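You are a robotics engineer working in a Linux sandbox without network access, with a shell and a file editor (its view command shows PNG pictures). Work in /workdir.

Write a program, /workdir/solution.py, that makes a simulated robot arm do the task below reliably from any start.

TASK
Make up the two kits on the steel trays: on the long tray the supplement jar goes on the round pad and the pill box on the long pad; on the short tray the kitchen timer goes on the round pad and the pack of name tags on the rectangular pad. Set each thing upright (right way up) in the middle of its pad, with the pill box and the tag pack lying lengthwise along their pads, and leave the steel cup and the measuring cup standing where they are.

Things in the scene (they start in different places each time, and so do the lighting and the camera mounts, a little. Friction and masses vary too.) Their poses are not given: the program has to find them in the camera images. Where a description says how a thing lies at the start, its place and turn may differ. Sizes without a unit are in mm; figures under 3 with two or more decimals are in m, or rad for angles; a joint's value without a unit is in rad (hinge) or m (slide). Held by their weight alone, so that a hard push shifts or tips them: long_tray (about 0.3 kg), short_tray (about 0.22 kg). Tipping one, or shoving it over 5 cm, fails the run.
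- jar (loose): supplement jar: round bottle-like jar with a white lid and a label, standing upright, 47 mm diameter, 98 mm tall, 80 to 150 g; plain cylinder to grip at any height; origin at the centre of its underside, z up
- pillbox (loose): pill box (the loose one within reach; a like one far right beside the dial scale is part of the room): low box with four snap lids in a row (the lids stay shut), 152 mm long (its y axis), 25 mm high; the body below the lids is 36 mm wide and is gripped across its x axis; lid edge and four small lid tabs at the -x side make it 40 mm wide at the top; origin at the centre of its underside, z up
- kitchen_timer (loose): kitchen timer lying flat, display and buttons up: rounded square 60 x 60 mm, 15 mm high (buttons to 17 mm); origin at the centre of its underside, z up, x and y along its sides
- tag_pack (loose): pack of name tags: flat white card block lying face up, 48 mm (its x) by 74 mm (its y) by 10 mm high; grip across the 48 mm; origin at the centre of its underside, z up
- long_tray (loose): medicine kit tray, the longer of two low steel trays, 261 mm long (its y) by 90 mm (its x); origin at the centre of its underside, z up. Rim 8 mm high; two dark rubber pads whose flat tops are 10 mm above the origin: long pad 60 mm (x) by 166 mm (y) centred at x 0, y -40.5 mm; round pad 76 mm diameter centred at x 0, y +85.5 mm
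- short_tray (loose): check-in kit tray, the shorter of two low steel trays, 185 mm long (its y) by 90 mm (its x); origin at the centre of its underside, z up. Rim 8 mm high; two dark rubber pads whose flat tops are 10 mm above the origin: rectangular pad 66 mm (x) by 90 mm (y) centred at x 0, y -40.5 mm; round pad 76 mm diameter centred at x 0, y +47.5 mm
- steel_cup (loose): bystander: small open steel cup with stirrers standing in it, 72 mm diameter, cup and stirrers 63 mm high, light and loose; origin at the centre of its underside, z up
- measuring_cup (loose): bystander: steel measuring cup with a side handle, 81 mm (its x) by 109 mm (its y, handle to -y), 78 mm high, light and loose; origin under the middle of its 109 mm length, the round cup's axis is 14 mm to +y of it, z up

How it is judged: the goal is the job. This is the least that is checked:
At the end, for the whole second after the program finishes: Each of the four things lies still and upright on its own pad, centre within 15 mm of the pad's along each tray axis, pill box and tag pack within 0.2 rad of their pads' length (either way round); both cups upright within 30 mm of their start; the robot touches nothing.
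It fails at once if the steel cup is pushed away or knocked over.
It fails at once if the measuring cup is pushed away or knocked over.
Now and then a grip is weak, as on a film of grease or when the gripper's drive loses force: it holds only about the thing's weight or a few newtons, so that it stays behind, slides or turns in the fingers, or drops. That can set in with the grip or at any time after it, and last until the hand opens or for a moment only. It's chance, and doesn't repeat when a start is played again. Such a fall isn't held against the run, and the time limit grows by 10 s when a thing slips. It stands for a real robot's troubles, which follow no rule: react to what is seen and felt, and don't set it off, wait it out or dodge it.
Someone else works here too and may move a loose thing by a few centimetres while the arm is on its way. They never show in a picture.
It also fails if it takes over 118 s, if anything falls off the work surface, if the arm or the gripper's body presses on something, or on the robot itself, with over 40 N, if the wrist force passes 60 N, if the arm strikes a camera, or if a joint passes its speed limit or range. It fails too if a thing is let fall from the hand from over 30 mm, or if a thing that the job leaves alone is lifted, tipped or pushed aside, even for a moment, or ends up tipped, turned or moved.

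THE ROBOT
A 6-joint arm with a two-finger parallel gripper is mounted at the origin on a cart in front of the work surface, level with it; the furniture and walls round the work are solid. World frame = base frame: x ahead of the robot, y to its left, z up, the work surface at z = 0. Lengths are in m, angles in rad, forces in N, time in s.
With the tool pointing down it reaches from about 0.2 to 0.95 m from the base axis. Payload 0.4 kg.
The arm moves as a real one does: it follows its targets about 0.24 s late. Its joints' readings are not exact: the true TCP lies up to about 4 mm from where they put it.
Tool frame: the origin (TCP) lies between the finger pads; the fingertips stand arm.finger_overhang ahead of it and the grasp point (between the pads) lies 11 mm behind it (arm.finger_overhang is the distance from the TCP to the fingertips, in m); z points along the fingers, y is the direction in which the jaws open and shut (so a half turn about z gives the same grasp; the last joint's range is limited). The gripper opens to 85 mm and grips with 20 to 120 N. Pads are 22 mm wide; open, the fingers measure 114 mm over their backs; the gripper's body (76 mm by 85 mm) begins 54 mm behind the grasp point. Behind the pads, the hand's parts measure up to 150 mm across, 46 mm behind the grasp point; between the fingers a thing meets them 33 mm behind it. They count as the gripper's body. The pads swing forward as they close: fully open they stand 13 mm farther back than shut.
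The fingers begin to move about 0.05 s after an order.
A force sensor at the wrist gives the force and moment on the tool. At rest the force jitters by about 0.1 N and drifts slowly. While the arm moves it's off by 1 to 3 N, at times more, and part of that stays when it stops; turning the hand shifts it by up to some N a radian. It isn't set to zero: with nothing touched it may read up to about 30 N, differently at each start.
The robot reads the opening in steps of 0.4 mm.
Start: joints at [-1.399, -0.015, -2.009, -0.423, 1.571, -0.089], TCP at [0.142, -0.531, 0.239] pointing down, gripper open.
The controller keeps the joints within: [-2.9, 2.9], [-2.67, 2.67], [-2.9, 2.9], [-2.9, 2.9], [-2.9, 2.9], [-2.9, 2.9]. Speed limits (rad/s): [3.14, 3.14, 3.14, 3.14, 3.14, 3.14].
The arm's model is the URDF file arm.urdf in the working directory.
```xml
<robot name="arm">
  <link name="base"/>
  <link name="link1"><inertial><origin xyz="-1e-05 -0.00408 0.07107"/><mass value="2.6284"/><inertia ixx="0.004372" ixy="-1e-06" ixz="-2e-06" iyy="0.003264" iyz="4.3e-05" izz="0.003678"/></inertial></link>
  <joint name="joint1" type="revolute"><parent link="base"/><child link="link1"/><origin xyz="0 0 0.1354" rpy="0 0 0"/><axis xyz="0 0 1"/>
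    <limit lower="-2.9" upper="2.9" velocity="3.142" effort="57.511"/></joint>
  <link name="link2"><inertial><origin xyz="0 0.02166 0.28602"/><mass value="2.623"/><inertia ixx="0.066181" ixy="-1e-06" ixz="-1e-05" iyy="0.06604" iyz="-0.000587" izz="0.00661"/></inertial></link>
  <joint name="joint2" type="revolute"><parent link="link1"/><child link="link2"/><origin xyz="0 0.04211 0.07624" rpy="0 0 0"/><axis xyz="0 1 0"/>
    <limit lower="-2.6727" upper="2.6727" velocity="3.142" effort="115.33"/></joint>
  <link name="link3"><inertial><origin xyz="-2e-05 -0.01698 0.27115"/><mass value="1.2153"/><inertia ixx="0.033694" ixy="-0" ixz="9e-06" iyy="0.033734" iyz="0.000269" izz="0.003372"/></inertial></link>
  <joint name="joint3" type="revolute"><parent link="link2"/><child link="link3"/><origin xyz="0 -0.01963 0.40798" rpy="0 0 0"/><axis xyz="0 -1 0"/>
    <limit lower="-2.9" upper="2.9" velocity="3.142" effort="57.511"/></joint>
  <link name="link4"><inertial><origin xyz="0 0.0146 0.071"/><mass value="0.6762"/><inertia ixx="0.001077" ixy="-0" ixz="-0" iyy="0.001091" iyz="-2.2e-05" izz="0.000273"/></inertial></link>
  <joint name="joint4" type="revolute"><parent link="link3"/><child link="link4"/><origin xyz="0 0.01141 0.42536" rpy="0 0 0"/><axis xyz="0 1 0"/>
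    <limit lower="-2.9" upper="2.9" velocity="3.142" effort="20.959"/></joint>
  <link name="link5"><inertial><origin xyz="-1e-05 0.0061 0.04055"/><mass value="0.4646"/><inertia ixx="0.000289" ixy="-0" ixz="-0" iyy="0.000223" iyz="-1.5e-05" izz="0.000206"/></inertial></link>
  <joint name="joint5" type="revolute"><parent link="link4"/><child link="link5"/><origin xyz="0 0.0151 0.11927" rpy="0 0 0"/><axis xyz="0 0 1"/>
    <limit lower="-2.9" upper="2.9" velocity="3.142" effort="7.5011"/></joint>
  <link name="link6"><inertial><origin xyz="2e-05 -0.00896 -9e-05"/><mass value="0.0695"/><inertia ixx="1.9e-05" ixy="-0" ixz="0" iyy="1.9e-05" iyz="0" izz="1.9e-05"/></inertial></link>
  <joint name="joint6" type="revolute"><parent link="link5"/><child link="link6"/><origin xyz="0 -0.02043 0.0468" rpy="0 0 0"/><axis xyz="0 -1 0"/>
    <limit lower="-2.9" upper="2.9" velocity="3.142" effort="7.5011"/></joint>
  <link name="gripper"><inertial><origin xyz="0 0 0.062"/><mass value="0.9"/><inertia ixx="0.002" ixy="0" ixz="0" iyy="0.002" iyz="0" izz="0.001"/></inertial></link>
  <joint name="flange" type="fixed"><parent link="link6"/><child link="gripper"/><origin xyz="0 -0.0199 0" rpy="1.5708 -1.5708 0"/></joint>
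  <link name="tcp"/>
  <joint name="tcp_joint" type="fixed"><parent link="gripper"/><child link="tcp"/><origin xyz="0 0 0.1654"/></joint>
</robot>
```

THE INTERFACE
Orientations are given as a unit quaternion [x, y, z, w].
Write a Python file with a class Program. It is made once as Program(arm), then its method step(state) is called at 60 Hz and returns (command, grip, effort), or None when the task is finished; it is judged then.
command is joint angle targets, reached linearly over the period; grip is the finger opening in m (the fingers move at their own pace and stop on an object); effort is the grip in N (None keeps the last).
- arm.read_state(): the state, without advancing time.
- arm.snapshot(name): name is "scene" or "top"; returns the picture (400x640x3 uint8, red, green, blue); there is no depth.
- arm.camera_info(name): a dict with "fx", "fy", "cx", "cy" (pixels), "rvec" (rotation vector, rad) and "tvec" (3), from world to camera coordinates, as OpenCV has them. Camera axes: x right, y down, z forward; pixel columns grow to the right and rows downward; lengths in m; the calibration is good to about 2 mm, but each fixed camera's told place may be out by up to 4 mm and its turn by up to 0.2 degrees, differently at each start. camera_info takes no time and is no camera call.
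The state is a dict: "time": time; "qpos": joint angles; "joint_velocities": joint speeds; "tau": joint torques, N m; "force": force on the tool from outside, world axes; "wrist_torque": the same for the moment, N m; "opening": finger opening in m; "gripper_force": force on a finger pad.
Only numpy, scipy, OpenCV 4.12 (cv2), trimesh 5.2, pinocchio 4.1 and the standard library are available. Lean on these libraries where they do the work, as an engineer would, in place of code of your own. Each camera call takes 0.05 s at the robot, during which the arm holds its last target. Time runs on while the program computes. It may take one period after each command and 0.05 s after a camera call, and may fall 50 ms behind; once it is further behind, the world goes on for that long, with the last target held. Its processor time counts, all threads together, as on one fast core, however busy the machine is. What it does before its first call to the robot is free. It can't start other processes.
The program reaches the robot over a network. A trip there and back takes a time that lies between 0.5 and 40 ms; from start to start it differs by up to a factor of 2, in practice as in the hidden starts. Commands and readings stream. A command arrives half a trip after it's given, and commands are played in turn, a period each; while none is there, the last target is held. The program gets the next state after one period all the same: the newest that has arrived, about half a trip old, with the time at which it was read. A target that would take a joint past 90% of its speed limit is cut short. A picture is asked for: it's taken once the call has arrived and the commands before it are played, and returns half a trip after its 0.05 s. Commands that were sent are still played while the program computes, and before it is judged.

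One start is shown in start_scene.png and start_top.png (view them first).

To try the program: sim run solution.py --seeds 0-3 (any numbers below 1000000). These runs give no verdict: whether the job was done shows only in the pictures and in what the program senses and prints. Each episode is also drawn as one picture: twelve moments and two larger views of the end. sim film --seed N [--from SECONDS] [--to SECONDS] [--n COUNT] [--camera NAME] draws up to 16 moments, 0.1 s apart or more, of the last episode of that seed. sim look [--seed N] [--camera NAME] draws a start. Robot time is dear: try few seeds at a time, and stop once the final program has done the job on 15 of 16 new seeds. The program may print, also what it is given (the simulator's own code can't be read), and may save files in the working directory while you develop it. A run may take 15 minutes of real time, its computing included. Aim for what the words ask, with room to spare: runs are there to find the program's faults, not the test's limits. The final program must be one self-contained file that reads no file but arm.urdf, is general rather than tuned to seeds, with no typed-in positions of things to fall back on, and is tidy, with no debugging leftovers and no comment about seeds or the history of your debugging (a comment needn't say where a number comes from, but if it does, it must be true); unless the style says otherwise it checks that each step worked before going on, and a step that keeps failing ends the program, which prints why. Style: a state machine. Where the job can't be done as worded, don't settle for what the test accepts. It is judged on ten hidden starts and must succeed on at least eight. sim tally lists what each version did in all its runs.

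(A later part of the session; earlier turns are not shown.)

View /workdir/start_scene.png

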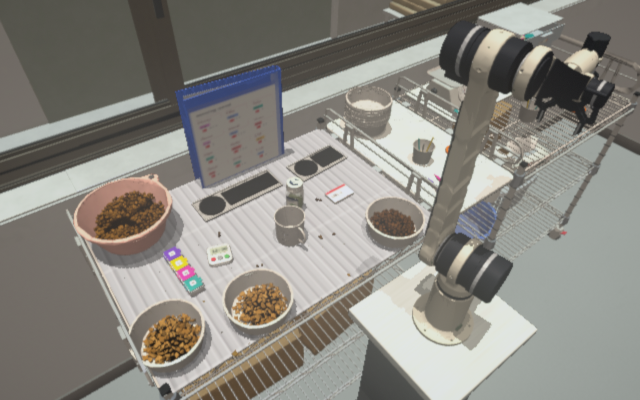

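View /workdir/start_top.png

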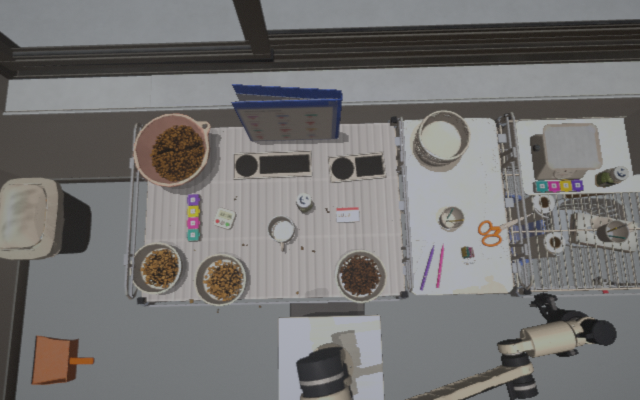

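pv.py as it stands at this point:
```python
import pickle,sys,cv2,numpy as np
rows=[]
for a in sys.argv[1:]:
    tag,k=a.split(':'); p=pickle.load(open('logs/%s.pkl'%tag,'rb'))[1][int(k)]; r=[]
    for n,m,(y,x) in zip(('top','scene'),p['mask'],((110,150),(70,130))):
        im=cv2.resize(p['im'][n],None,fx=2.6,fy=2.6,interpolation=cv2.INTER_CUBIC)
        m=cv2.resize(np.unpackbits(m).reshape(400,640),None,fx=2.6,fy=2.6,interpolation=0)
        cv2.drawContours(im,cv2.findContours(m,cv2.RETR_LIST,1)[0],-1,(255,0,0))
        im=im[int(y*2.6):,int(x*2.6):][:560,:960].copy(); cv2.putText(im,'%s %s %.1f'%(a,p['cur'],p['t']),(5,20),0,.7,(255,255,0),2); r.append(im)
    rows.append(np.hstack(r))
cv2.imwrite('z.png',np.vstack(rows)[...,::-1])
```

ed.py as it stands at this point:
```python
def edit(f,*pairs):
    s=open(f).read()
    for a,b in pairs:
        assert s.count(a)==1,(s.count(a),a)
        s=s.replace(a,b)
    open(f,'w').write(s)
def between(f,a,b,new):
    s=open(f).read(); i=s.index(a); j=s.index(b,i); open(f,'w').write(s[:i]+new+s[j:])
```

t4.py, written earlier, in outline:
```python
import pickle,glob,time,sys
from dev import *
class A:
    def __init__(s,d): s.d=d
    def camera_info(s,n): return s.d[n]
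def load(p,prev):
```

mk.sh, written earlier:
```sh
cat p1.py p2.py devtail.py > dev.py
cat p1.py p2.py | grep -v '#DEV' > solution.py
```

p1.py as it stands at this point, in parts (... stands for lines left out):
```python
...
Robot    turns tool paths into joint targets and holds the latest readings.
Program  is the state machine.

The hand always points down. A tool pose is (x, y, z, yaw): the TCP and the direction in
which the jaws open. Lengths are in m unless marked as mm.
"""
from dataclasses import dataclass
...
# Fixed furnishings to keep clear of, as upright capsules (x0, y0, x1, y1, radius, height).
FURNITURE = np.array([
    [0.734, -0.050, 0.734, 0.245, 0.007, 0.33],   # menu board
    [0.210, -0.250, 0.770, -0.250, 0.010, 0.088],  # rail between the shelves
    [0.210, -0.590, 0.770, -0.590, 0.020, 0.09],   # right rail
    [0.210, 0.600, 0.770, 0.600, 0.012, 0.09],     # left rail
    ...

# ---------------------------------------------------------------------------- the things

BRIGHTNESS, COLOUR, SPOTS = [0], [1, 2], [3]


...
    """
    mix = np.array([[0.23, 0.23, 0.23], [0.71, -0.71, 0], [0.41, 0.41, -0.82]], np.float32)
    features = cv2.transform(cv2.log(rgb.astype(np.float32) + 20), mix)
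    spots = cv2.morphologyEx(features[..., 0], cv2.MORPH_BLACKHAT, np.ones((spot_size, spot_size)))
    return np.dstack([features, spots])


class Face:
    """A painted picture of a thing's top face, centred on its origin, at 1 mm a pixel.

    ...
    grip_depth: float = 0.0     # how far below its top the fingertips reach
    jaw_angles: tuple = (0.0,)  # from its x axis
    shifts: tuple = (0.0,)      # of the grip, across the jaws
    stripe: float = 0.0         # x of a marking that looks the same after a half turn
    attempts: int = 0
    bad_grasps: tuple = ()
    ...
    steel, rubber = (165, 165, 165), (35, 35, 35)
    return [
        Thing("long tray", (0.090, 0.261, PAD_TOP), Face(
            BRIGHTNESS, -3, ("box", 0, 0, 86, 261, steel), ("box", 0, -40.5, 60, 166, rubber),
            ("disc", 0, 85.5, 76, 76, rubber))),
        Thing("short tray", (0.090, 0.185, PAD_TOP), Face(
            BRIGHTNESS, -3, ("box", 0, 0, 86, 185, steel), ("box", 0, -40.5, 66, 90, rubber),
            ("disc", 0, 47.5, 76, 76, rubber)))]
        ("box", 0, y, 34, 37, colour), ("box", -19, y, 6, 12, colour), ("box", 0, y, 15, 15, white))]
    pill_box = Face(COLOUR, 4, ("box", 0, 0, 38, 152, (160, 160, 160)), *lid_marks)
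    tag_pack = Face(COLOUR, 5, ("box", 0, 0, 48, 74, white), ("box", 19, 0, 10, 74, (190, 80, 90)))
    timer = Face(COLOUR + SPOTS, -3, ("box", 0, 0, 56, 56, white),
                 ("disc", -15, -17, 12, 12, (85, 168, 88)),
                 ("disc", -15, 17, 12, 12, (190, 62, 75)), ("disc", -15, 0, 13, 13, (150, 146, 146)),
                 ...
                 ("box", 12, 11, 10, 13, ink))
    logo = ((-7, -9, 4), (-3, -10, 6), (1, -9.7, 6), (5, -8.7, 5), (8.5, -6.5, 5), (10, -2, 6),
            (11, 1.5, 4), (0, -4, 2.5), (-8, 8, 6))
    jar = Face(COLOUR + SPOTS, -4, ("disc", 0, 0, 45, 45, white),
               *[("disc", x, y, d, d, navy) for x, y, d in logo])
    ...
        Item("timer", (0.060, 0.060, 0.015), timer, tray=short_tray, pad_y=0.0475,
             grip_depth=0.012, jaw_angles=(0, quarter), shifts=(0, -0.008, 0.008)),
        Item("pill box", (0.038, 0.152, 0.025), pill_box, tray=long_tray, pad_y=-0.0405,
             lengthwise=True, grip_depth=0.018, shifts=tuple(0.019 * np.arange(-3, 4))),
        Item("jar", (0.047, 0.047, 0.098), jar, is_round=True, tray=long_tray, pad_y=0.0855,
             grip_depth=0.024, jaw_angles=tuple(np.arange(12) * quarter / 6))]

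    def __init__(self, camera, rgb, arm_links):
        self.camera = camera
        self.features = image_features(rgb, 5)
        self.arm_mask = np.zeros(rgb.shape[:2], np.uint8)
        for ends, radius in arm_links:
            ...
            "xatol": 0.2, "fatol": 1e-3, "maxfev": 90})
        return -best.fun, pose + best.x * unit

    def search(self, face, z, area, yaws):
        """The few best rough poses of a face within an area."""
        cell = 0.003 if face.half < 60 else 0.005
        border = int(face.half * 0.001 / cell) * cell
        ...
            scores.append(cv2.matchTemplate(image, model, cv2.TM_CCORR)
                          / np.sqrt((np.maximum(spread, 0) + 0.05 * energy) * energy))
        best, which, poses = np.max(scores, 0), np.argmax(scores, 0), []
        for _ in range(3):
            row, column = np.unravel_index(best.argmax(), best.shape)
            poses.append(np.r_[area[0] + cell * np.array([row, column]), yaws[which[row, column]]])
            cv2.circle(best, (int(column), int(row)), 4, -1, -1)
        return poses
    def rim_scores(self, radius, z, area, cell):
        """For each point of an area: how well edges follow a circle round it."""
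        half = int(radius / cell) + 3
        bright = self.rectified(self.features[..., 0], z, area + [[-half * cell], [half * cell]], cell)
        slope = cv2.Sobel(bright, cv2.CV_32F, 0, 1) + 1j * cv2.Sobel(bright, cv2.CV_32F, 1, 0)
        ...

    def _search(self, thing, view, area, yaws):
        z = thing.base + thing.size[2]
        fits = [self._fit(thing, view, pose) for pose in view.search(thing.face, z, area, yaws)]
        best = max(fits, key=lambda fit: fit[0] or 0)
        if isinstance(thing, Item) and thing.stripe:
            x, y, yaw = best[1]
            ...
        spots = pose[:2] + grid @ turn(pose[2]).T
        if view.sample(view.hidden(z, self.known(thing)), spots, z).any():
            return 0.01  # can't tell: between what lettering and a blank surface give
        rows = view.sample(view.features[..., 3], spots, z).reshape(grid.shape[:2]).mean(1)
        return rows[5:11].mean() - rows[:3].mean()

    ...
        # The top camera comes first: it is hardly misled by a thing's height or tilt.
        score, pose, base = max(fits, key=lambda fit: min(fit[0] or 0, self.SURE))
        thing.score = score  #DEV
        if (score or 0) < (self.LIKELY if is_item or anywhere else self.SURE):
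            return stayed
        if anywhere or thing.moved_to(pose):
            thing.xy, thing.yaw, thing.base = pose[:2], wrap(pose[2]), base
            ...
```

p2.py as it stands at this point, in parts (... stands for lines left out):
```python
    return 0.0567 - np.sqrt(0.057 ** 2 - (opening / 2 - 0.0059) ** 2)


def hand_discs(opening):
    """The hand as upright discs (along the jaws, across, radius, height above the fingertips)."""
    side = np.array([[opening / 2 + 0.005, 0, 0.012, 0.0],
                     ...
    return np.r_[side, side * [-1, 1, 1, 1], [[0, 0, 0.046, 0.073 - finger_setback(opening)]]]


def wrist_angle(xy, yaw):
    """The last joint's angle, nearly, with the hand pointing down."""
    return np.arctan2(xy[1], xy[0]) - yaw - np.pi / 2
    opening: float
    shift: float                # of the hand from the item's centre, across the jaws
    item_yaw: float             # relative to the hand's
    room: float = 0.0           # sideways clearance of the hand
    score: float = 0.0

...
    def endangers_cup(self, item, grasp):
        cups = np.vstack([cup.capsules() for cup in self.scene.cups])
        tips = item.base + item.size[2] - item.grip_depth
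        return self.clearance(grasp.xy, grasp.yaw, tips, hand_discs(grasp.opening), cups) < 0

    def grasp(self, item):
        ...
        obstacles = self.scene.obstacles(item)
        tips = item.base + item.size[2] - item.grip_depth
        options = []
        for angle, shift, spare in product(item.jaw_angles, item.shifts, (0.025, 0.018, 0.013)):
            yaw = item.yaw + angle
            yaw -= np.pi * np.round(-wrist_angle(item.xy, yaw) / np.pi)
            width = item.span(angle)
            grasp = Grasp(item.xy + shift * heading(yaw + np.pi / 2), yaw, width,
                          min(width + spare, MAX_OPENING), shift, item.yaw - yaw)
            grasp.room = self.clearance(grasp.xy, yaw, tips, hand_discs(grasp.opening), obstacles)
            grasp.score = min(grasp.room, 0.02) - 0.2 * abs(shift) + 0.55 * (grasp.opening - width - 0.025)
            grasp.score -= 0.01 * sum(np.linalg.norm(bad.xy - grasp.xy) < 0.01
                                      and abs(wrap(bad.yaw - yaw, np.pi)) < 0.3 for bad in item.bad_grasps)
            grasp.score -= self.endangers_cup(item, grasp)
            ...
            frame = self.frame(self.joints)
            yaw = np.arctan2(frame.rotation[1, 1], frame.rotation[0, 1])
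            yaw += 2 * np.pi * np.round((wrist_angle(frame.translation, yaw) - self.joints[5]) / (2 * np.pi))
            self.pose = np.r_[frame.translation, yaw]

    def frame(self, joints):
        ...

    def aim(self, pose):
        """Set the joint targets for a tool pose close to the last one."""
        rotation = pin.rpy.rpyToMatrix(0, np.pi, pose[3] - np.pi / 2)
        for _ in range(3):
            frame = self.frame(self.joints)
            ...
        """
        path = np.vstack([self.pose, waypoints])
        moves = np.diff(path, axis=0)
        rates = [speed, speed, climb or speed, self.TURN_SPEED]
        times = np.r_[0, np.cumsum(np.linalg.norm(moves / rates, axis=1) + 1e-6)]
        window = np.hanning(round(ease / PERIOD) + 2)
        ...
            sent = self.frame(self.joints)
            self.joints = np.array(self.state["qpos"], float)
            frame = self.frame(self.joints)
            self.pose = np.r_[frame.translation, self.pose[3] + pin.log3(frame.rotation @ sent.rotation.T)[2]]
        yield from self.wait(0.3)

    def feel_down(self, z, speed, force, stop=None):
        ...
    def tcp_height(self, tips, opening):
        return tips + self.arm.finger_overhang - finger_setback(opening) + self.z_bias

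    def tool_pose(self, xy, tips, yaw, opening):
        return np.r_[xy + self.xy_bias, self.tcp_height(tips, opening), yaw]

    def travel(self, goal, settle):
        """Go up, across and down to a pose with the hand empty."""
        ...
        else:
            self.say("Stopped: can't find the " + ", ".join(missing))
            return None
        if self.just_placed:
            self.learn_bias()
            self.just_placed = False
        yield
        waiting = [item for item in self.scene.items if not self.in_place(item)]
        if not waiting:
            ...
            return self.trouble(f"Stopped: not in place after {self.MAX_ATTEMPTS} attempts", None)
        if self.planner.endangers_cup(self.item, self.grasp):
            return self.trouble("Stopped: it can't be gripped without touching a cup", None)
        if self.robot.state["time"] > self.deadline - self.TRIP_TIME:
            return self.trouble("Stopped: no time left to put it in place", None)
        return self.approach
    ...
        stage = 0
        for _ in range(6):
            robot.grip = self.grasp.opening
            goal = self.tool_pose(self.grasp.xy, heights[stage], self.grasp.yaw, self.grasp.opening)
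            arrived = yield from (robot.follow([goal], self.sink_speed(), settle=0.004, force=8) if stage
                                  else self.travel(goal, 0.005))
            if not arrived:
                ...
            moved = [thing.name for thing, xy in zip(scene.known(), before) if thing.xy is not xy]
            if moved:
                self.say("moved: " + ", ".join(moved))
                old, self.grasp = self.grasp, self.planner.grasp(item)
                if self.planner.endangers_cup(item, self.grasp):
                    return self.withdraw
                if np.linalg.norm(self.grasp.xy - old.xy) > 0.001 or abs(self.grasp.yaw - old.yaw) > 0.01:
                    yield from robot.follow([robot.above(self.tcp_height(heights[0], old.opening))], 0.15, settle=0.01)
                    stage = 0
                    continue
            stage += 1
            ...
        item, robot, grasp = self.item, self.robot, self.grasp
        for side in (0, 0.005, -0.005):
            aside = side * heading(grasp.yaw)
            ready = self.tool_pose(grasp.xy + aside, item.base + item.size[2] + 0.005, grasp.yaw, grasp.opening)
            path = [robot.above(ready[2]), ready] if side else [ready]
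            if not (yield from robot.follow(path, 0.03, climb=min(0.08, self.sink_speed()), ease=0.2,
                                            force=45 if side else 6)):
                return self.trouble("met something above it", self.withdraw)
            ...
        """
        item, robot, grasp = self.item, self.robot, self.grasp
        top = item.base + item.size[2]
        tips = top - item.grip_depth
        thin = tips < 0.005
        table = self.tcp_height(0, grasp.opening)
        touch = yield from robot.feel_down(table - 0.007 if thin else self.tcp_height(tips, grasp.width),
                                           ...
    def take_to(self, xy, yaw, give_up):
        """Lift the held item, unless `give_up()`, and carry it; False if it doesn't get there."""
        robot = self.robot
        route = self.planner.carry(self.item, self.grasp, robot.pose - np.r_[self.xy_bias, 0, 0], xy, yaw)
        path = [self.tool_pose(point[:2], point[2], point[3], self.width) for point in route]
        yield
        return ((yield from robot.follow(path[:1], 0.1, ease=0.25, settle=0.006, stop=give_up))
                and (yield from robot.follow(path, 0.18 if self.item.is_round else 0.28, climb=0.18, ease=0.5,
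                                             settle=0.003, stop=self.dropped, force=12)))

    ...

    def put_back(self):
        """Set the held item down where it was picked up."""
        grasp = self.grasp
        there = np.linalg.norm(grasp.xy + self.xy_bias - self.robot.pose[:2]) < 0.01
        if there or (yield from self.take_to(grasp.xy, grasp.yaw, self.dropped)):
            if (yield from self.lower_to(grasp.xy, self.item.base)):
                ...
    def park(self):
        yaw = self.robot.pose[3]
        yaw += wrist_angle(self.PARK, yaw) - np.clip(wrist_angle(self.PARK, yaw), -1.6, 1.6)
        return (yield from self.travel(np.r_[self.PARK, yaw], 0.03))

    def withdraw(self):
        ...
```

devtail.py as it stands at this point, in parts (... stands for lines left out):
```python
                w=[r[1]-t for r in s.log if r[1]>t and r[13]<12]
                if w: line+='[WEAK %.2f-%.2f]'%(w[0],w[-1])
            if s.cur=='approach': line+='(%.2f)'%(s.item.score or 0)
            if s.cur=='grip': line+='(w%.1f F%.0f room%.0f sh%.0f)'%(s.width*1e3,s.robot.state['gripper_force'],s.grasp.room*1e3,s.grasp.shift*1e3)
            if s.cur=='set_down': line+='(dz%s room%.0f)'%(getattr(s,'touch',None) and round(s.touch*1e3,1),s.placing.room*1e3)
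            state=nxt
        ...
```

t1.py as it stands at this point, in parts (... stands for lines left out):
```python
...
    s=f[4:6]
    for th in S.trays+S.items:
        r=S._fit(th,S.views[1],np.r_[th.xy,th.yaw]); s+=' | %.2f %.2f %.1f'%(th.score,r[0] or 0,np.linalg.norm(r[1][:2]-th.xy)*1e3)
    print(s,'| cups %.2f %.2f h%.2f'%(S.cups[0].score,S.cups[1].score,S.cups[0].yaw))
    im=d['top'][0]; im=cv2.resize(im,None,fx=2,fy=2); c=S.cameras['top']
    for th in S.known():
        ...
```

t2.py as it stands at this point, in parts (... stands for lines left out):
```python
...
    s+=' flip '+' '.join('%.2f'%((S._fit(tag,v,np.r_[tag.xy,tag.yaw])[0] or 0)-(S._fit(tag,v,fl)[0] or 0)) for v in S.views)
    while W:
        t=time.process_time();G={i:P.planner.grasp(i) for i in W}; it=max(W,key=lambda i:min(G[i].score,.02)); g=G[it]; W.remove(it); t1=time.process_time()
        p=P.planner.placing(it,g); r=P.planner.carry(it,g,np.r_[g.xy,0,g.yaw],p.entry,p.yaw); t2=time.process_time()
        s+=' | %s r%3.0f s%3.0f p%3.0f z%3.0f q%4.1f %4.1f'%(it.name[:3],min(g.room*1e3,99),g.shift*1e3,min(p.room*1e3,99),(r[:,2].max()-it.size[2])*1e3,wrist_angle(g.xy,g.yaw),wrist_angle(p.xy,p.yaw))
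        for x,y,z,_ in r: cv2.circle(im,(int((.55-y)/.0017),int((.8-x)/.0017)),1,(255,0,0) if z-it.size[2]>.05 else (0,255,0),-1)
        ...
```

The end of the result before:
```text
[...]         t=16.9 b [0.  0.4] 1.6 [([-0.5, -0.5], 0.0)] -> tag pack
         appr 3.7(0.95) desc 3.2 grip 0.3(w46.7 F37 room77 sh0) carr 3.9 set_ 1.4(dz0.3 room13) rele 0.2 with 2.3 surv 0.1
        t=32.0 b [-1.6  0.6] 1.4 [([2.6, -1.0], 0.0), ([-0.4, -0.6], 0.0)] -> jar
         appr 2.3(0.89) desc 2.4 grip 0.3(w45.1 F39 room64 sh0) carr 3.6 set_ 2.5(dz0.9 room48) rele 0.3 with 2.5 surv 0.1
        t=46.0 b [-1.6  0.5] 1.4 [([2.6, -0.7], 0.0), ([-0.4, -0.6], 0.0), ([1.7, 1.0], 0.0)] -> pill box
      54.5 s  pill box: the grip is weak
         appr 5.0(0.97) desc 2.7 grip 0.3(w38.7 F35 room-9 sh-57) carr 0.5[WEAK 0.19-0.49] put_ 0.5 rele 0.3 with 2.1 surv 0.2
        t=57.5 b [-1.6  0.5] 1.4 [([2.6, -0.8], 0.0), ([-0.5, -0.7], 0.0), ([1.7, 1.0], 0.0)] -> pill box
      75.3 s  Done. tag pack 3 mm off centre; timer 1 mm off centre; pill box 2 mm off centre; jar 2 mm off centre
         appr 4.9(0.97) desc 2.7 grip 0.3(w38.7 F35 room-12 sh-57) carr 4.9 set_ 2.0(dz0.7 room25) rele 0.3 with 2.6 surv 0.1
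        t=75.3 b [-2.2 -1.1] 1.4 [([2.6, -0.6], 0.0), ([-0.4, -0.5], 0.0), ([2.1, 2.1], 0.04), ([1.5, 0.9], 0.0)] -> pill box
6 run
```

```bash
cd /workdir; python pv.py 395120:8 395120:10 395120:12 445984:-5; python t4.py 395120 | sed -n 4,14p; python - <<'E'
import pickle,numpy as np
ps=pickle.load(open('logs/395120.pkl','rb'))[1]
for k,p in enumerate(ps[:17]): print(k,p['cur'],round(p['t'],1),{n:(v[0].round(3).tolist(),round(float(v[1]),2),v[2]) for n,v in p['things'].items() if n in('tag pack','long tray','short tray')})
print(pickle.load(open('logs/445984.pkl','rb'))[1][-5]['things'])
E
```

View /workdir/z.png

```text
 4 surv  | 0.96 0.5  0 0.96 1.0  0 | 0.91 1.6  1 0.94 1.7  0 | 0.96 2.6  0 0.95 4.9  0 | 0.95 0.1  0 0.96 1.3  0 | 0.96 0.0  0 0.94 1.0  0 | 0.93 0.2  0 0.93 1.2  0
 5 appr  | 0.96 0.5  0 0.96 1.2  0 | 0.91 1.5  1 0.94 1.6  0 | 0.96 0.1  0 0.96 2.6  0 |     -      0.96 1.3  0 | 0.95 0.1  0     -      | 0.93 0.2  1     -     
 6 appr  | 0.96 0.5  0 0.96 1.3  0 | 0.91 1.5  1 0.95 1.6  0 | 0.96 0.1  0 0.96 2.7  0 |     -      0.94 1.2  0 | 0.95 0.1  0     -      | 0.93 0.1  0     -     
 7 carr  | 0.96 1.0  0 0.93 2.2  0 |     -          -      | 0.95 0.0  0 0.96 2.1  0 |     -          -      | 0.95 0.0  0     -      | 0.93 0.1  0 0.93 1.2  0
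 8 surv  | 0.96 0.7  0 0.96 1.4  0 |     -          -      | 0.96 0.3  0 0.96 2.3  0 | 0.95 1.4  1 0.95 3.0  0 | 0.95 0.1  0 0.94 1.0  0 | 0.93 0.1  0 0.93 1.3  0
 9 appr  | 0.96 0.8  0 0.96 1.4  0 |     -          -      | 0.95 0.1  0 0.96 2.1  0 | 0.95 0.1  0 0.95 1.7  1 |     -      0.93 0.9  0 | 0.93 0.1  0 0.93 1.2  0
10 appr  | 0.96 0.8  0 0.96 1.4  0 |     -          -      | 0.95 0.1  0 0.96 2.1  0 | 0.95 0.1  0 0.95 1.7  1 |     -      0.91 1.4  0 | 0.93 0.1  0 0.93 1.3  0
11 carr  |     -      0.90 2.4  1 |     -          -      |     -          -      | 0.95 0.5  0 0.95 1.7  1 |     -          -      | 0.94 0.5  9 0.93 1.2  0
12 surv  |     -          -      |     -          -      |     -          -      | 0.95 0.0  0 0.95 1.7  1 | 0.94 3.5  1 0.92 11.7  7 | 0.93 0.1  0 0.93 1.2  0
13 appr  |     -          -      |     -          -      | 0.80 5.1  1 0.80 3.1  0 | 0.95 0.0  0 0.95 1.8  0 | 0.94 0.1  0 0.92 8.2  5 |     -      0.93 1.3  0
14 appr  |     -          -      |     -          -      | 0.80 0.5  0 0.80 4.5  2 | 0.95 0.2  0 0.95 1.8  0 | 0.94 0.1  0 0.92 8.1  5 |     -      0.73 1.5  7
0 survey 0.0 {}
1 approach 3.4 {'long tray': ([0.58, 0.187], -0.18, 0.0), 'short tray': ([0.587, 0.224], -0.18, 0.0), 'tag pack': ([0.455, -0.112], 0.5, 0.0)}
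2 approach 4.8 {'long tray': ([0.58, 0.187], -0.18, 0.0), 'short tray': ([0.587, 0.224], -0.18, 0.0), 'tag pack': ([0.455, -0.112], 0.5, 0.0)}
3 carry 11.0 {'long tray': ([0.58, 0.187], -0.18, 0.0), 'short tray': ([0.587, 0.224], -0.18, 0.0)}
4 survey 15.1 {'long tray': ([0.58, 0.187], -0.18, 0.0), 'short tray': ([0.587, 0.224], -0.18, 0.0), 'tag pack': ([0.58, 0.184], -0.18, 0.01)}
5 approach 17.7 {'long tray': ([0.58, 0.187], -0.18, 0.0), 'short tray': ([0.587, 0.224], -0.18, 0.0), 'tag pack': ([0.581, 0.182], -0.18, 0.01)}
6 approach 19.0 {'long tray': ([0.58, 0.187], -0.18, 0.0), 'short tray': ([0.587, 0.224], -0.18, 0.0), 'tag pack': ([0.581, 0.182], -0.18, 0.01)}
7 carry 25.6 {'long tray': ([0.58, 0.187], -0.18, 0.0), 'short tray': ([0.587, 0.224], -0.18, 0.0), 'tag pack': ([0.581, 0.182], -0.18, 0.01)}
8 survey 30.8 {'long tray': ([0.58, 0.187], -0.18, 0.0), 'short tray': ([0.587, 0.224], -0.18, 0.0), 'tag pack': ([0.581, 0.182], -0.18, 0.01)}
9 approach 32.5 {'long tray': ([0.58, 0.187], -0.18, 0.0), 'short tray': ([0.587, 0.224], -0.18, 0.0), 'tag pack': ([0.581, 0.182], -0.18, 0.01)}
10 approach 33.7 {'long tray': ([0.58, 0.187], -0.18, 0.0), 'short tray': ([0.587, 0.224], -0.18, 0.0), 'tag pack': ([0.581, 0.182], -0.18, 0.01)}
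11 carry 40.9 {'long tray': ([0.58, 0.187], -0.18, 0.0), 'short tray': ([0.587, 0.224], -0.18, 0.0), 'tag pack': ([0.581, 0.182], -0.18, 0.01)}
12 survey 46.9 {'long tray': ([0.58, 0.187], -0.18, 0.0), 'short tray': ([0.587, 0.224], -0.18, 0.0), 'tag pack': ([0.581, 0.182], -0.18, 0.01)}
13 approach 49.1 {'long tray': ([0.58, 0.187], -0.18, 0.0), 'short tray': ([0.587, 0.224], -0.18, 0.0), 'tag pack': ([0.312, -0.382], 1.34, 0.0)}
14 approach 50.0 {'long tray': ([0.58, 0.187], -0.18, 0.0), 'short tray': ([0.587, 0.224], -0.18, 0.0), 'tag pack': ([0.306, -0.381], 1.37, 0.0)}
15 carry 56.2 {'long tray': ([0.58, 0.187], -0.18, 0.0), 'short tray': ([0.587, 0.224], -0.18, 0.0), 'tag pack': ([0.306, -0.381], 1.37, 0.0)}
16 survey 62.2 {'long tray': ([0.58, 0.187], -0.18, 0.0), 'short tray': ([0.587, 0.224], -0.18, 0.0), 'tag pack': ([0.306, -0.381], 1.37, 0.0)}
{'long tray': (array([0.62553077, 0.20280572]), np.float64(-0.00066950781148023), 0.0), 'short tray': (array([ 0.65257395, -0.12251747]), np.float64(0.010490291856549039), 0.0), 'tag pack': (array([ 0.65560601, -0.16369569]), np.float64(0.006533598099901727), 0.01), 'timer': (array([ 0.65166242, -0.07563304]), np.float64(0.021256697106817768), 0.01), 'pill box': (array([ 0.51172419, -0.30229224]), np.float64(1.8560994294197624), 0.0), 'jar': (array([0.62725558, 0.28933877]), np.float64(2.0319992247293115), 0.01), 'measuring cup': (array([ 0.471, -0.132]), np.float64(2.9321531433504737), 0.0), 'steel cup': (array([0.441, 0.378]), 0.0, 0.0)}
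```

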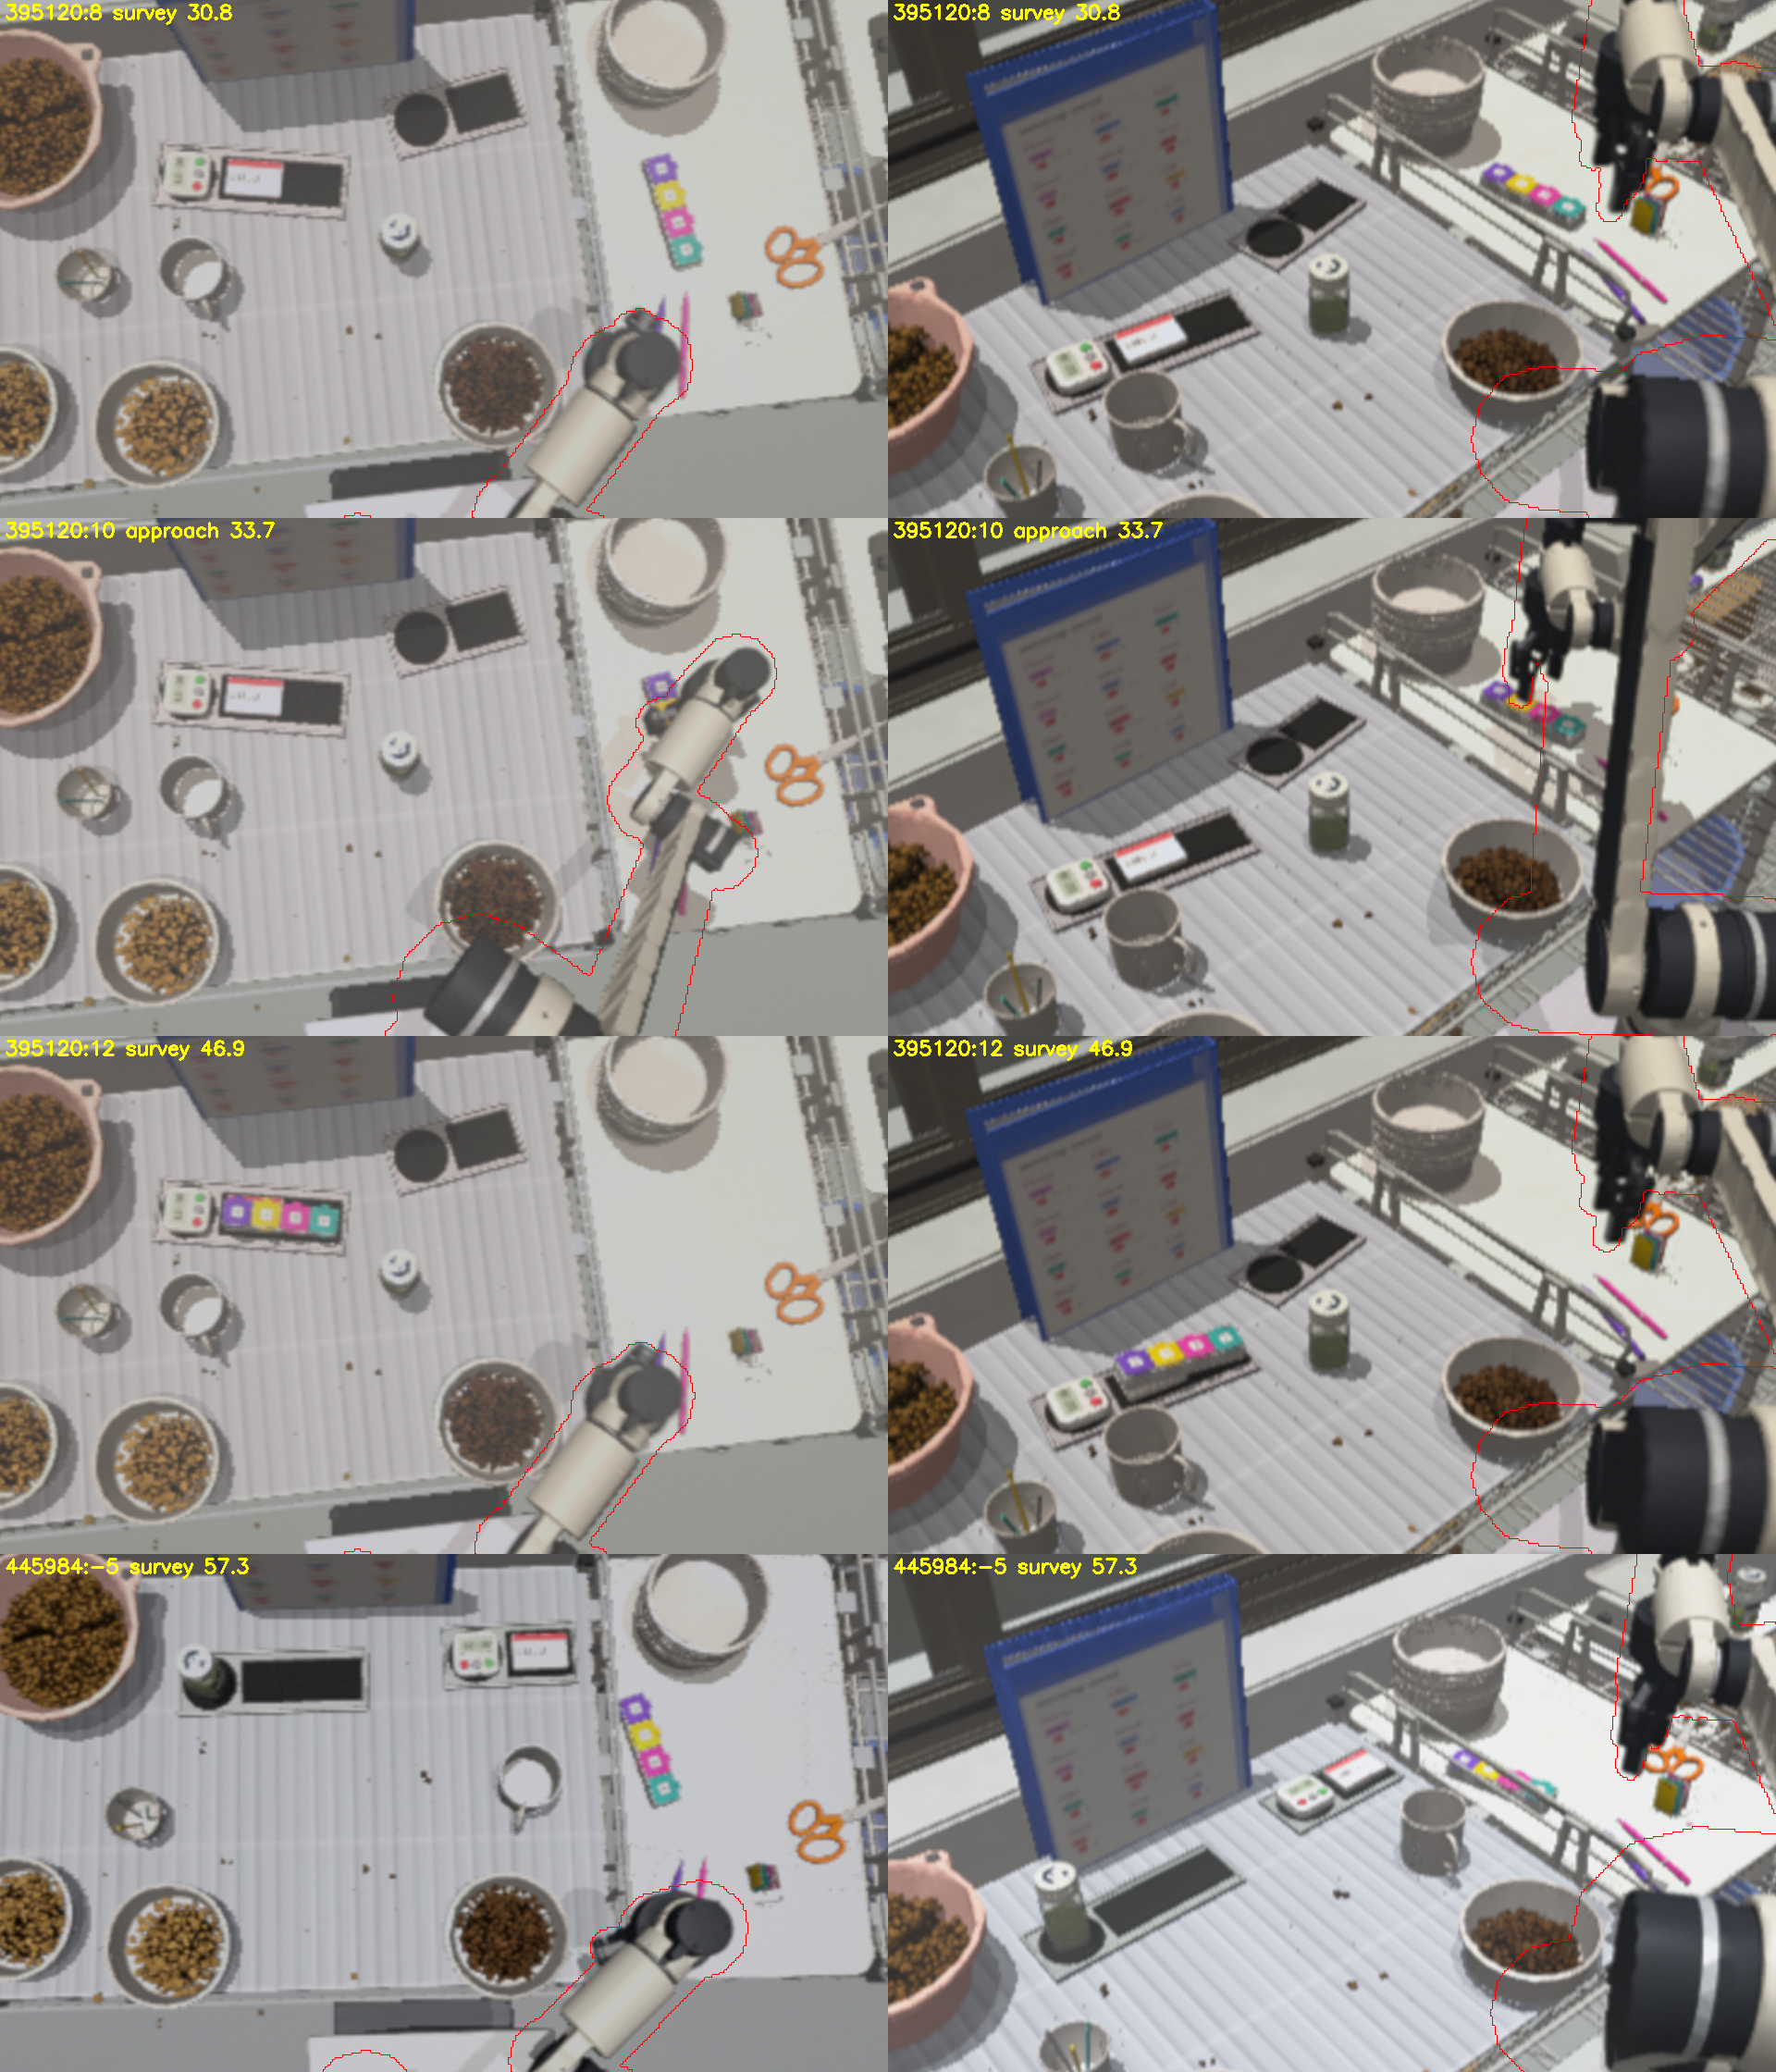

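```bash
cd /workdir; python - <<'E'
from ed import *
between('p1.py','BRIGHTNESS, COLOUR','class Face','''BRIGHTNESS, SPOTS, PATCHES = 0, 3, 4  # feature channels
COLOUR = [1, 2]


def image_features(rgb, mm_per_pixel):
    """Brightness, two colour differences, dark spots (under 15 mm) and dark patches (under 100 mm).

    They are on a log scale, so that a shadow changes little but the brightness.
    """
    mix = np.array([[0.23, 0.23, 0.23], [0.71, -0.71, 0], [0.41, 0.41, -0.82]], np.float32)
    features = cv2.transform(cv2.log(rgb.astype(np.float32) + 20), mix)
    darks = [cv2.morphologyEx(features[..., BRIGHTNESS], cv2.MORPH_BLACKHAT,
                              np.ones((size // mm_per_pixel,) * 2, np.uint8)) for size in (15, 99)]
    return np.dstack([features, *darks])


''')
s=open('p1.py').read()
s=s.replace('COLOUR + SPOTS','COLOUR + [SPOTS]').replace('BRIGHTNESS, -3','[PATCHES], -3').replace('features[..., 0]','features[..., BRIGHTNESS]').replace('features[..., 3]','features[..., SPOTS]')
open('p1.py','w').write(s)
edit('p1.py',("1.8), 15)","1.8), 1)"),("image_features(rgb, 5)","image_features(rgb, 3)"),
("[0.210, -0.250, 0.770, -0.250, 0.010, 0.088]","[0.210, -0.249, 0.770, -0.249, 0.009, 0.088]"),
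("""The hand always points down. A tool pose is (x, y, z, yaw): the TCP and the direction in
which the jaws open. Lengths are in m unless marked as mm.""","""A tool pose is (x, y, z, yaw, roll): the TCP, the direction in which the jaws open, and how
far the hand leans that way from upright. Lengths are in m unless marked as mm."""),
("shifts=tuple(0.019 * np.arange(-3, 4))),","shifts=tuple(0.019 * np.arange(-3, 4)),\n             rolls=(0, -0.25, 0.25)),"),
("    stripe: float","    rolls: tuple = (0.0,)       # of the hand, to lean away from something beside the item\n    stripe: float"),
("def search(self, face, z, area, yaws):\n        \"\"\"The few best rough poses of a face within an area.\"\"\"","def search(self, face, z, area, yaws, taken):\n        \"\"\"The few best rough poses of a face within an area, away from the things in `taken`.\"\"\""),
("""        for _ in range(3):
            row, column""","""        places = area[0] + cell * np.moveaxis(np.indices(best.shape), 0, -1)
        for thing in taken:
            best[thing.covers(places, 0.035)] = -1
        for _ in range(3):
            row, column"""),
("np.r_[area[0] + cell * np.array([row, column]), yaws","np.r_[places[row, column], yaws"),
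("""        fits = [self._fit(thing, view, pose) for pose in view.search(thing.face, z, area, yaws)]
""","""        # The short tray looks much like a part of the long one.
        taken = self.known(thing, *self.items, *self.cups) if thing in self.trays else []
        fits = [self._fit(thing, view, pose) for pose in view.search(thing.face, z, area, yaws, taken)]
"""),
("""        if (score or 0) < (self.LIKELY if is_item or anywhere else self.SURE):
""","""        # A pen can pass for the tag pack's stripe, and a laden tray shows little of itself.
        strict = thing.stripe if is_item else not anywhere
        if (score or 0) < (self.SURE if strict else self.LIKELY):
"""),
)
between('p2.py','def hand_discs','def wrist_angle','''def hand_discs(opening, roll=0.0):
    """The hand as upright discs (along the jaws, across, radius, height above the fingertips)."""
    side = np.array([[opening / 2 + 0.005, 0, 0.012, 0.0],
                     [opening / 2 + 0.015, 0, 0.019, 0.036],
                     [0.049, 0, 0.020, 0.060]])
    discs = np.r_[side, side * [-1, 1, 1, 1], [[0, 0, 0.046, 0.073 - finger_setback(opening)]]]
    if roll:
        discs = np.r_[discs, discs + [0, 0, 0, 0.03]]
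        discs[:, [0, 3]] = discs[:, [0, 3]] @ turn(roll) + [0, roll_lift(roll)]
    return discs


def roll_lift(roll):
    """How much higher a leaning hand grips, to keep its lower finger off the table."""
    return 0.022 * abs(roll)


''')
edit('p2.py',
("    room: float = 0.0           # sideways","    roll: float\n    room: float = 0.0           # sideways"),
("hand_discs(grasp.opening), cups","hand_discs(grasp.opening, grasp.roll), cups"),
("for angle, shift, spare in product(item.jaw_angles, item.shifts, (0.025, 0.018, 0.013)):","for angle, shift, roll, spare in product(item.jaw_angles, item.shifts, item.rolls, (0.025, 0.018, 0.013)):"),
("shift, item.yaw - yaw)","shift, item.yaw - yaw, roll)"),
("hand_discs(grasp.opening), obstacles)","hand_discs(grasp.opening, roll), obstacles)"),
("""            grasp.score = min(grasp.room, 0.02) - 0.2 * abs(shift) + 0.55 * (grasp.opening - width - 0.025)
""","""            grasp.score = (min(grasp.room, 0.02) + min(grasp.room, 0) - 0.2 * abs(shift) - 0.06 * abs(roll)
                           + 0.55 * (grasp.opening - width - 0.025))
"""),
("self.pose = np.r_[frame.translation, yaw]","self.pose = np.r_[frame.translation, yaw, 0]"),
("pin.rpy.rpyToMatrix(0, np.pi, pose[3] - np.pi / 2)","pin.rpy.rpyToMatrix(np.pi, pose[4], pose[3]) @ pin.rpy.rpyToMatrix(0, 0, -np.pi / 2)"),
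("self.TURN_SPEED]","self.TURN_SPEED, self.TURN_SPEED / 3]"),
("""            self.pose = np.r_[frame.translation, self.pose[3] + pin.log3(frame.rotation @ sent.rotation.T)[2]]
""","""            lag = pin.log3(frame.rotation @ sent.rotation.T)
            self.pose = np.r_[frame.translation, self.pose[3] + lag[2],
                              self.pose[4] + lag[:2] @ heading(self.pose[3] + np.pi / 2)]
"""),
("""    def tool_pose(self, xy, tips, yaw, opening):
        return np.r_[xy + self.xy_bias, self.tcp_height(tips, opening), yaw]
""","""    def tool_pose(self, xy, tips, yaw, opening, roll=0.0):
        return np.r_[xy + self.xy_bias, self.tcp_height(tips + roll_lift(roll), opening), yaw, roll]
"""),
("np.r_[self.xy_bias, 0, 0]","np.r_[self.xy_bias, 0, 0, 0]"),
("np.r_[self.PARK, yaw]","np.r_[self.PARK, yaw, 0]"),
("""            goal = self.tool_pose(self.grasp.xy, heights[stage], self.grasp.yaw, self.grasp.opening)
""","""            grasp = self.grasp
            goal = self.tool_pose(grasp.xy, heights[stage], grasp.yaw, grasp.opening, grasp.roll)
"""),
("old, self.grasp = self.grasp, self.planner.grasp(item)","self.grasp = self.planner.grasp(item)"),
("""                if np.linalg.norm(self.grasp.xy - old.xy) > 0.001 or abs(self.grasp.yaw - old.yaw) > 0.01:
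                    yield from robot.follow([robot.above(self.tcp_height(heights[0], old.opening))], 0.15, settle=0.01)
""","""                new = self.grasp
                if not np.allclose(goal, self.tool_pose(new.xy, heights[stage], new.yaw, new.opening, new.roll)):
                    clear = robot.above(self.tcp_height(heights[0], grasp.opening))
                    yield from robot.follow([clear], 0.15, settle=0.01)
"""),
("""            ready = self.tool_pose(grasp.xy + aside, item.base + item.size[2] + 0.005, grasp.yaw, grasp.opening)
""","""            ready = self.tool_pose(grasp.xy + aside, item.base + item.size[2] + 0.005,
                                   grasp.yaw, grasp.opening, grasp.roll)
"""),
("        tips = top - item.grip_depth\n","        tips = top - item.grip_depth + roll_lift(grasp.roll)\n"),
("""        yield
        return ((yield from robot.follow(path[:1], 0.1,""","""        lifted = robot.above(path[0][2] + 2 * roll_lift(robot.pose[4]))  # a leaning hand straightens up after
        yield
        return ((yield from robot.follow([lifted], 0.1,"""),
("        if self.robot.state[\"time\"] > self.deadline","        if self.planner.placing(self.item, self.grasp).room < -0.012:\n            return self.trouble(\"Stopped: its pad is blocked\", None)\n        if self.robot.state[\"time\"] > self.deadline"),
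("""        if self.just_placed:
            self.learn_bias()
            self.just_placed = False
""","""        if self.just_placed and not self.grasp.roll:
            self.learn_bias()
        self.just_placed = False
"""),
)
edit('devtail.py',("sh%.0f)'%(","sh%.0f r%.2f)'%("),("s.grasp.shift*1e3)","s.grasp.shift*1e3,s.grasp.roll)"))
E
sed -i 's/np.r_\[g.xy,0,g.yaw\]/np.r_[g.xy,0,g.yaw,0]/' t2.py
sh mk.sh; python t2.py | cut -c1-2,17- | sed -n '4p;8p;14p;25p'
cat > t5.py <<'E'
from t4 import *
for f in sorted(glob.glob('logs/*.pkl'))+sorted(glob.glob('cap/*.pkl')):
    d=pickle.load(open(f,'rb'))
    if 'cap' in f: info={n:d[n][1] for n in('top','scene')}; im={n:d[n][0] for n in info}
    else: info=d[1][0]['info']; im=d[1][0]['im']
    P=Program(A(info)); S=P.scene; S.views=[View(S.cameras[n],im[n],[]) for n in im]
    t=time.process_time(); m=P.find_everything(); t=time.process_time()-t
    print(f[-10:-4],fits(S)[:48],'min item %.2f'%min(i.score for i in S.items),m,'%.1f'%t,'apart %.2f'%np.linalg.norm(S.trays[0].xy-S.trays[1].xy),'cups %.2f %.2f'%tuple(c.score for c in S.cups))
E
python t5.py
```

```text
0301 | tag r 19 s  0 p 72 z 14 q-0.4 -1.2 | tim r 61 s  0 p 13 z 14 q-0.9 -1.0 | pil r 19 s  0 p 45 z100 q-0.8 -1.8 | jar r 26 s  0 p 24 z 14 q 0.6  0.7 0.03 0.03
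07.00 | tag r 20 s -8 p 77 z 14 q-0.8 -1.4 | tim r 29 s  0 p 18 z 32 q-0.9 -1.2 | jar r 75 s  0 p 56 z 14 q-0.4 -0.5 | pil r  8 s  0 p 24 z100 q-0.7 -1.5 0.02 0.15
13.00 | tag r 22 s  0 p 67 z 14 q 1.5  2.1 | tim r 83 s  0 p 13 z 39 q-1.4 -1.0 | pil r 16 s-19 p 64 z110 q-0.8 -1.6 | jar r 26 s  0 p 24 z 14 q-1.4 -1.0 0.03 0.03
[ 53057804  0.23859453 -2.88076724  0.        ] [-0.0001061  -0.00131891 -0.00301795 -0.00572697  0.00028208 -0.00010651]
108323  | 0.96 0.0  0 0.96 1.5  0 | 0.96 0.0  0 0.94 1. min item 0.95 [] 1.4 apart 0.29 cups 0.77 0.71
125654  | 0.98 0.0  0 0.96 1.6  0 | 0.97 0.0  0 0.94 1. min item 0.94 [] 1.3 apart 0.26 cups 0.76 0.75
149298  | 0.98 0.1  0 0.96 1.1  0 | 0.97 0.1  0 0.94 0. min item 0.93 [] 1.4 apart 0.27 cups 0.79 0.75
161596  | 0.97 0.0  0 0.95 1.9  0 | 0.97 0.2  0 0.94 1. min item 0.94 [] 1.4 apart 0.26 cups 0.78 0.78
167705  | 0.97 0.1  0 0.97 1.5  0 | 0.97 0.1  0 0.96 1. min item 0.93 [] 1.4 apart 0.30 cups 0.79 0.82
183649  | 0.98 0.0  0 0.96 1.3  0 | 0.97 0.0  0 0.95 1. min item 0.95 [] 1.4 apart 0.28 cups 0.77 0.77
184554  | 0.97 0.0  0 0.96 1.3  0 | 0.96 0.1  0 0.97 1. min item 0.94 [] 1.4 apart 0.32 cups 0.67 0.77
208661  | 0.97 0.1  0 0.92 1.3  0 | 0.96 0.1  0 0.91 1. min item 0.94 [] 1.4 apart 0.24 cups 0.81 0.74
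214088  | 0.98 0.0  0 0.94 1.5  0 | 0.97 0.1  0 0.93 2. min item 0.94 [] 1.4 apart 0.24 cups 0.66 0.73
229180  | 0.98 0.1  0 0.92 1.6  0 | 0.96 0.1  0 0.91 0. min item 0.94 [] 1.4 apart 0.27 cups 0.65 0.45
242227  | 0.98 0.1  0 0.97 1.3  0 | 0.97 0.1  0 0.95 1. min item 0.94 [] 1.5 apart 0.26 cups 0.76 0.70
246958  | 0.95 0.0  0 0.94 1.5  0 | 0.98 0.1  0 0.96 1. min item 0.95 [] 1.6 apart 0.32 cups 0.71 0.63
274923  | 0.97 0.1  0 0.95 1.6  0 | 0.97 0.1  0 0.95 1. min item 0.93 [] 1.6 apart 0.26 cups 0.76 0.76
/32656  | 0.97 0.1  0 0.93 1.2  0 | 0.97 0.1  0 0.91 1. min item 0.94 [] 1.6 apart 0.26 cups 0.67 0.69
395120  | 0.97 0.1  0 0.96 1.6  0 | 0.91 0.1  0 0.91 1. min item 0.93 [] 1.6 apart 0.29 cups 0.77 0.80
/40074  | 0.98 0.1  0 0.97 1.2  0 | 0.97 0.0  0 0.96 1. min item 0.95 [] 1.6 apart 0.27 cups 0.75 0.82
s/4153  | 0.95 0.1  0 0.93 1.6  0 | 0.97 0.1  0 0.95 1. min item 0.93 [] 1.6 apart 0.28 cups 0.70 0.63
/43598  | 0.98 0.1  0 0.95 1.7  0 | 0.98 0.1  0 0.94 1. min item 0.94 [] 1.6 apart 0.26 cups 0.69 0.75
436852  | 0.95 0.1  0 0.95 1.6  0 | 0.96 0.1  0 0.93 2. min item 0.93 [] 1.7 apart 0.28 cups 0.74 0.63
445984  | 0.98 0.1  0 0.94 1.4  0 | 0.97 0.0  0 0.93 1. min item 0.94 [] 1.5 apart 0.33 cups 0.74 0.81
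/61909  | 0.98 0.0  0 0.95 2.0  0 | 0.97 0.2  0 0.95 1. min item 0.95 [] 1.6 apart 0.23 cups 0.76 0.76
/88019  | 0.97 0.1  0 0.95 1.7  0 | 0.97 0.1  0 0.94 1. min item 0.94 [] 1.4 apart 0.28 cups 0.79 0.75
/96400  | 0.97 0.0  0 0.97 1.8  0 | 0.97 0.1  0 0.96 1. min item 0.94 [] 1.3 apart 0.28 cups 0.76 0.79
cap/00  | 0.98 0.1  0 0.96 1.6  0 | 0.97 0.0  0 0.94 1. min item 0.94 [] 1.3 apart 0.26 cups 0.76 0.75
cap/01  | 0.98 0.1  0 0.94 1.2  0 | 0.97 0.1  0 0.93 2. min item 0.94 [] 1.4 apart 0.24 cups 0.67 0.73
cap/02  | 0.95 0.0  0 0.94 1.4  0 | 0.98 0.1  0 0.96 1. min item 0.95 [] 1.4 apart 0.32 cups 0.71 0.63
cap/03  | 0.98 0.0  0 0.96 1.6  0 | 0.97 0.0  0 0.95 1. min item 0.95 [] 1.5 apart 0.28 cups 0.77 0.77
cap/04  | 0.97 0.1  0 0.95 1.8  0 | 0.97 0.1  0 0.94 1. min item 0.94 [] 1.5 apart 0.26 cups 0.78 0.78
cap/05  | 0.97 0.1  0 0.97 1.3  0 | 0.97 0.1  0 0.96 1. min item 0.93 [] 1.5 apart 0.30 cups 0.79 0.82
cap/06  | 0.97 0.1  0 0.95 1.8  0 | 0.97 0.1  0 0.94 1. min item 0.94 [] 1.5 apart 0.28 cups 0.79 0.74
cap/07  | 0.98 0.0  0 0.95 1.8  0 | 0.98 0.1  0 0.94 1. min item 0.94 [] 1.5 apart 0.26 cups 0.70 0.76
cap/08  | 0.97 0.0  0 0.92 1.1  0 | 0.96 0.2  0 0.91 1. min item 0.94 [] 1.6 apart 0.24 cups 0.81 0.74
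cap/09  | 0.98 0.0  0 0.96 1.2  0 | 0.97 0.1  0 0.94 1. min item 0.93 [] 1.6 apart 0.27 cups 0.79 0.75
cap/10  | 0.97 0.1  0 0.93 1.3  0 | 0.97 0.1  0 0.91 1. min item 0.94 [] 1.5 apart 0.26 cups 0.67 0.70
cap/11  | 0.97 0.0  0 0.95 1.9  0 | 0.97 0.1  0 0.89 1. min item 0.96 [] 1.6 apart 0.24 cups 0.58 0.62
cap/12  | 0.98 0.0  0 0.93 2.3  0 | 0.98 0.1  0 0.93 0. min item 0.95 [] 1.6 apart 0.28 cups 0.72 0.72
cap/13  | 0.97 0.1  0 0.89 1.4  0 | 0.97 0.1  0 0.97 1. min item 0.94 [] 1.6 apart 0.27 cups 0.82 0.75
cap/14  | 0.97 0.1  0 0.97 1.1  0 | 0.97 0.1  0 0.95 1. min item 0.93 [] 1.6 apart 0.29 cups 0.76 0.76
cap/15  | 0.97 0.0  0 0.97 1.8  0 | 0.97 0.1  0 0.96 1. min item 0.95 [] 1.6 apart 0.30 cups 0.79 0.73
cap/16  | 0.97 0.0  0 0.95 1.6  0 | 0.97 0.0  0 0.95 1. min item 0.93 [] 1.6 apart 0.26 cups 0.76 0.76
cap/17  | 0.97 0.2  0 0.97 1.8  0 | 0.97 0.1  0 0.95 1. min item 0.94 [] 1.7 apart 0.25 cups 0.76 0.73
cap/18  | 0.97 0.1  0 0.96 1.3  0 | 0.96 0.1  0 0.97 1. min item 0.94 [] 1.6 apart 0.32 cups 0.67 0.76
cap/19  | 0.97 0.1  0 0.96 1.7  0 | 0.97 0.0  0 0.96 1. min item 0.94 [] 1.5 apart 0.27 cups 0.79 0.75
cap/20  | 0.95 0.2  0 0.93 1.6  0 | 0.97 0.1  0 0.95 1. min item 0.93 [] 1.4 apart 0.28 cups 0.70 0.63
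cap/21  | 0.96 0.3  0 0.96 1.4  0 | 0.96 0.0  0 0.93 1. min item 0.94 [] 1.4 apart 0.29 cups 0.77 0.71
cap/22  | 0.98 0.1  0 0.94 2.1  0 | 0.97 0.1  0 0.94 1. min item 0.95 [] 1.5 apart 0.23 cups 0.76 0.76
cap/23  | 0.98 0.1  0 0.92 1.6  0 | 0.96 0.1  0 0.91 0. min item 0.94 [] 1.4 apart 0.27 cups 0.65 0.45
```

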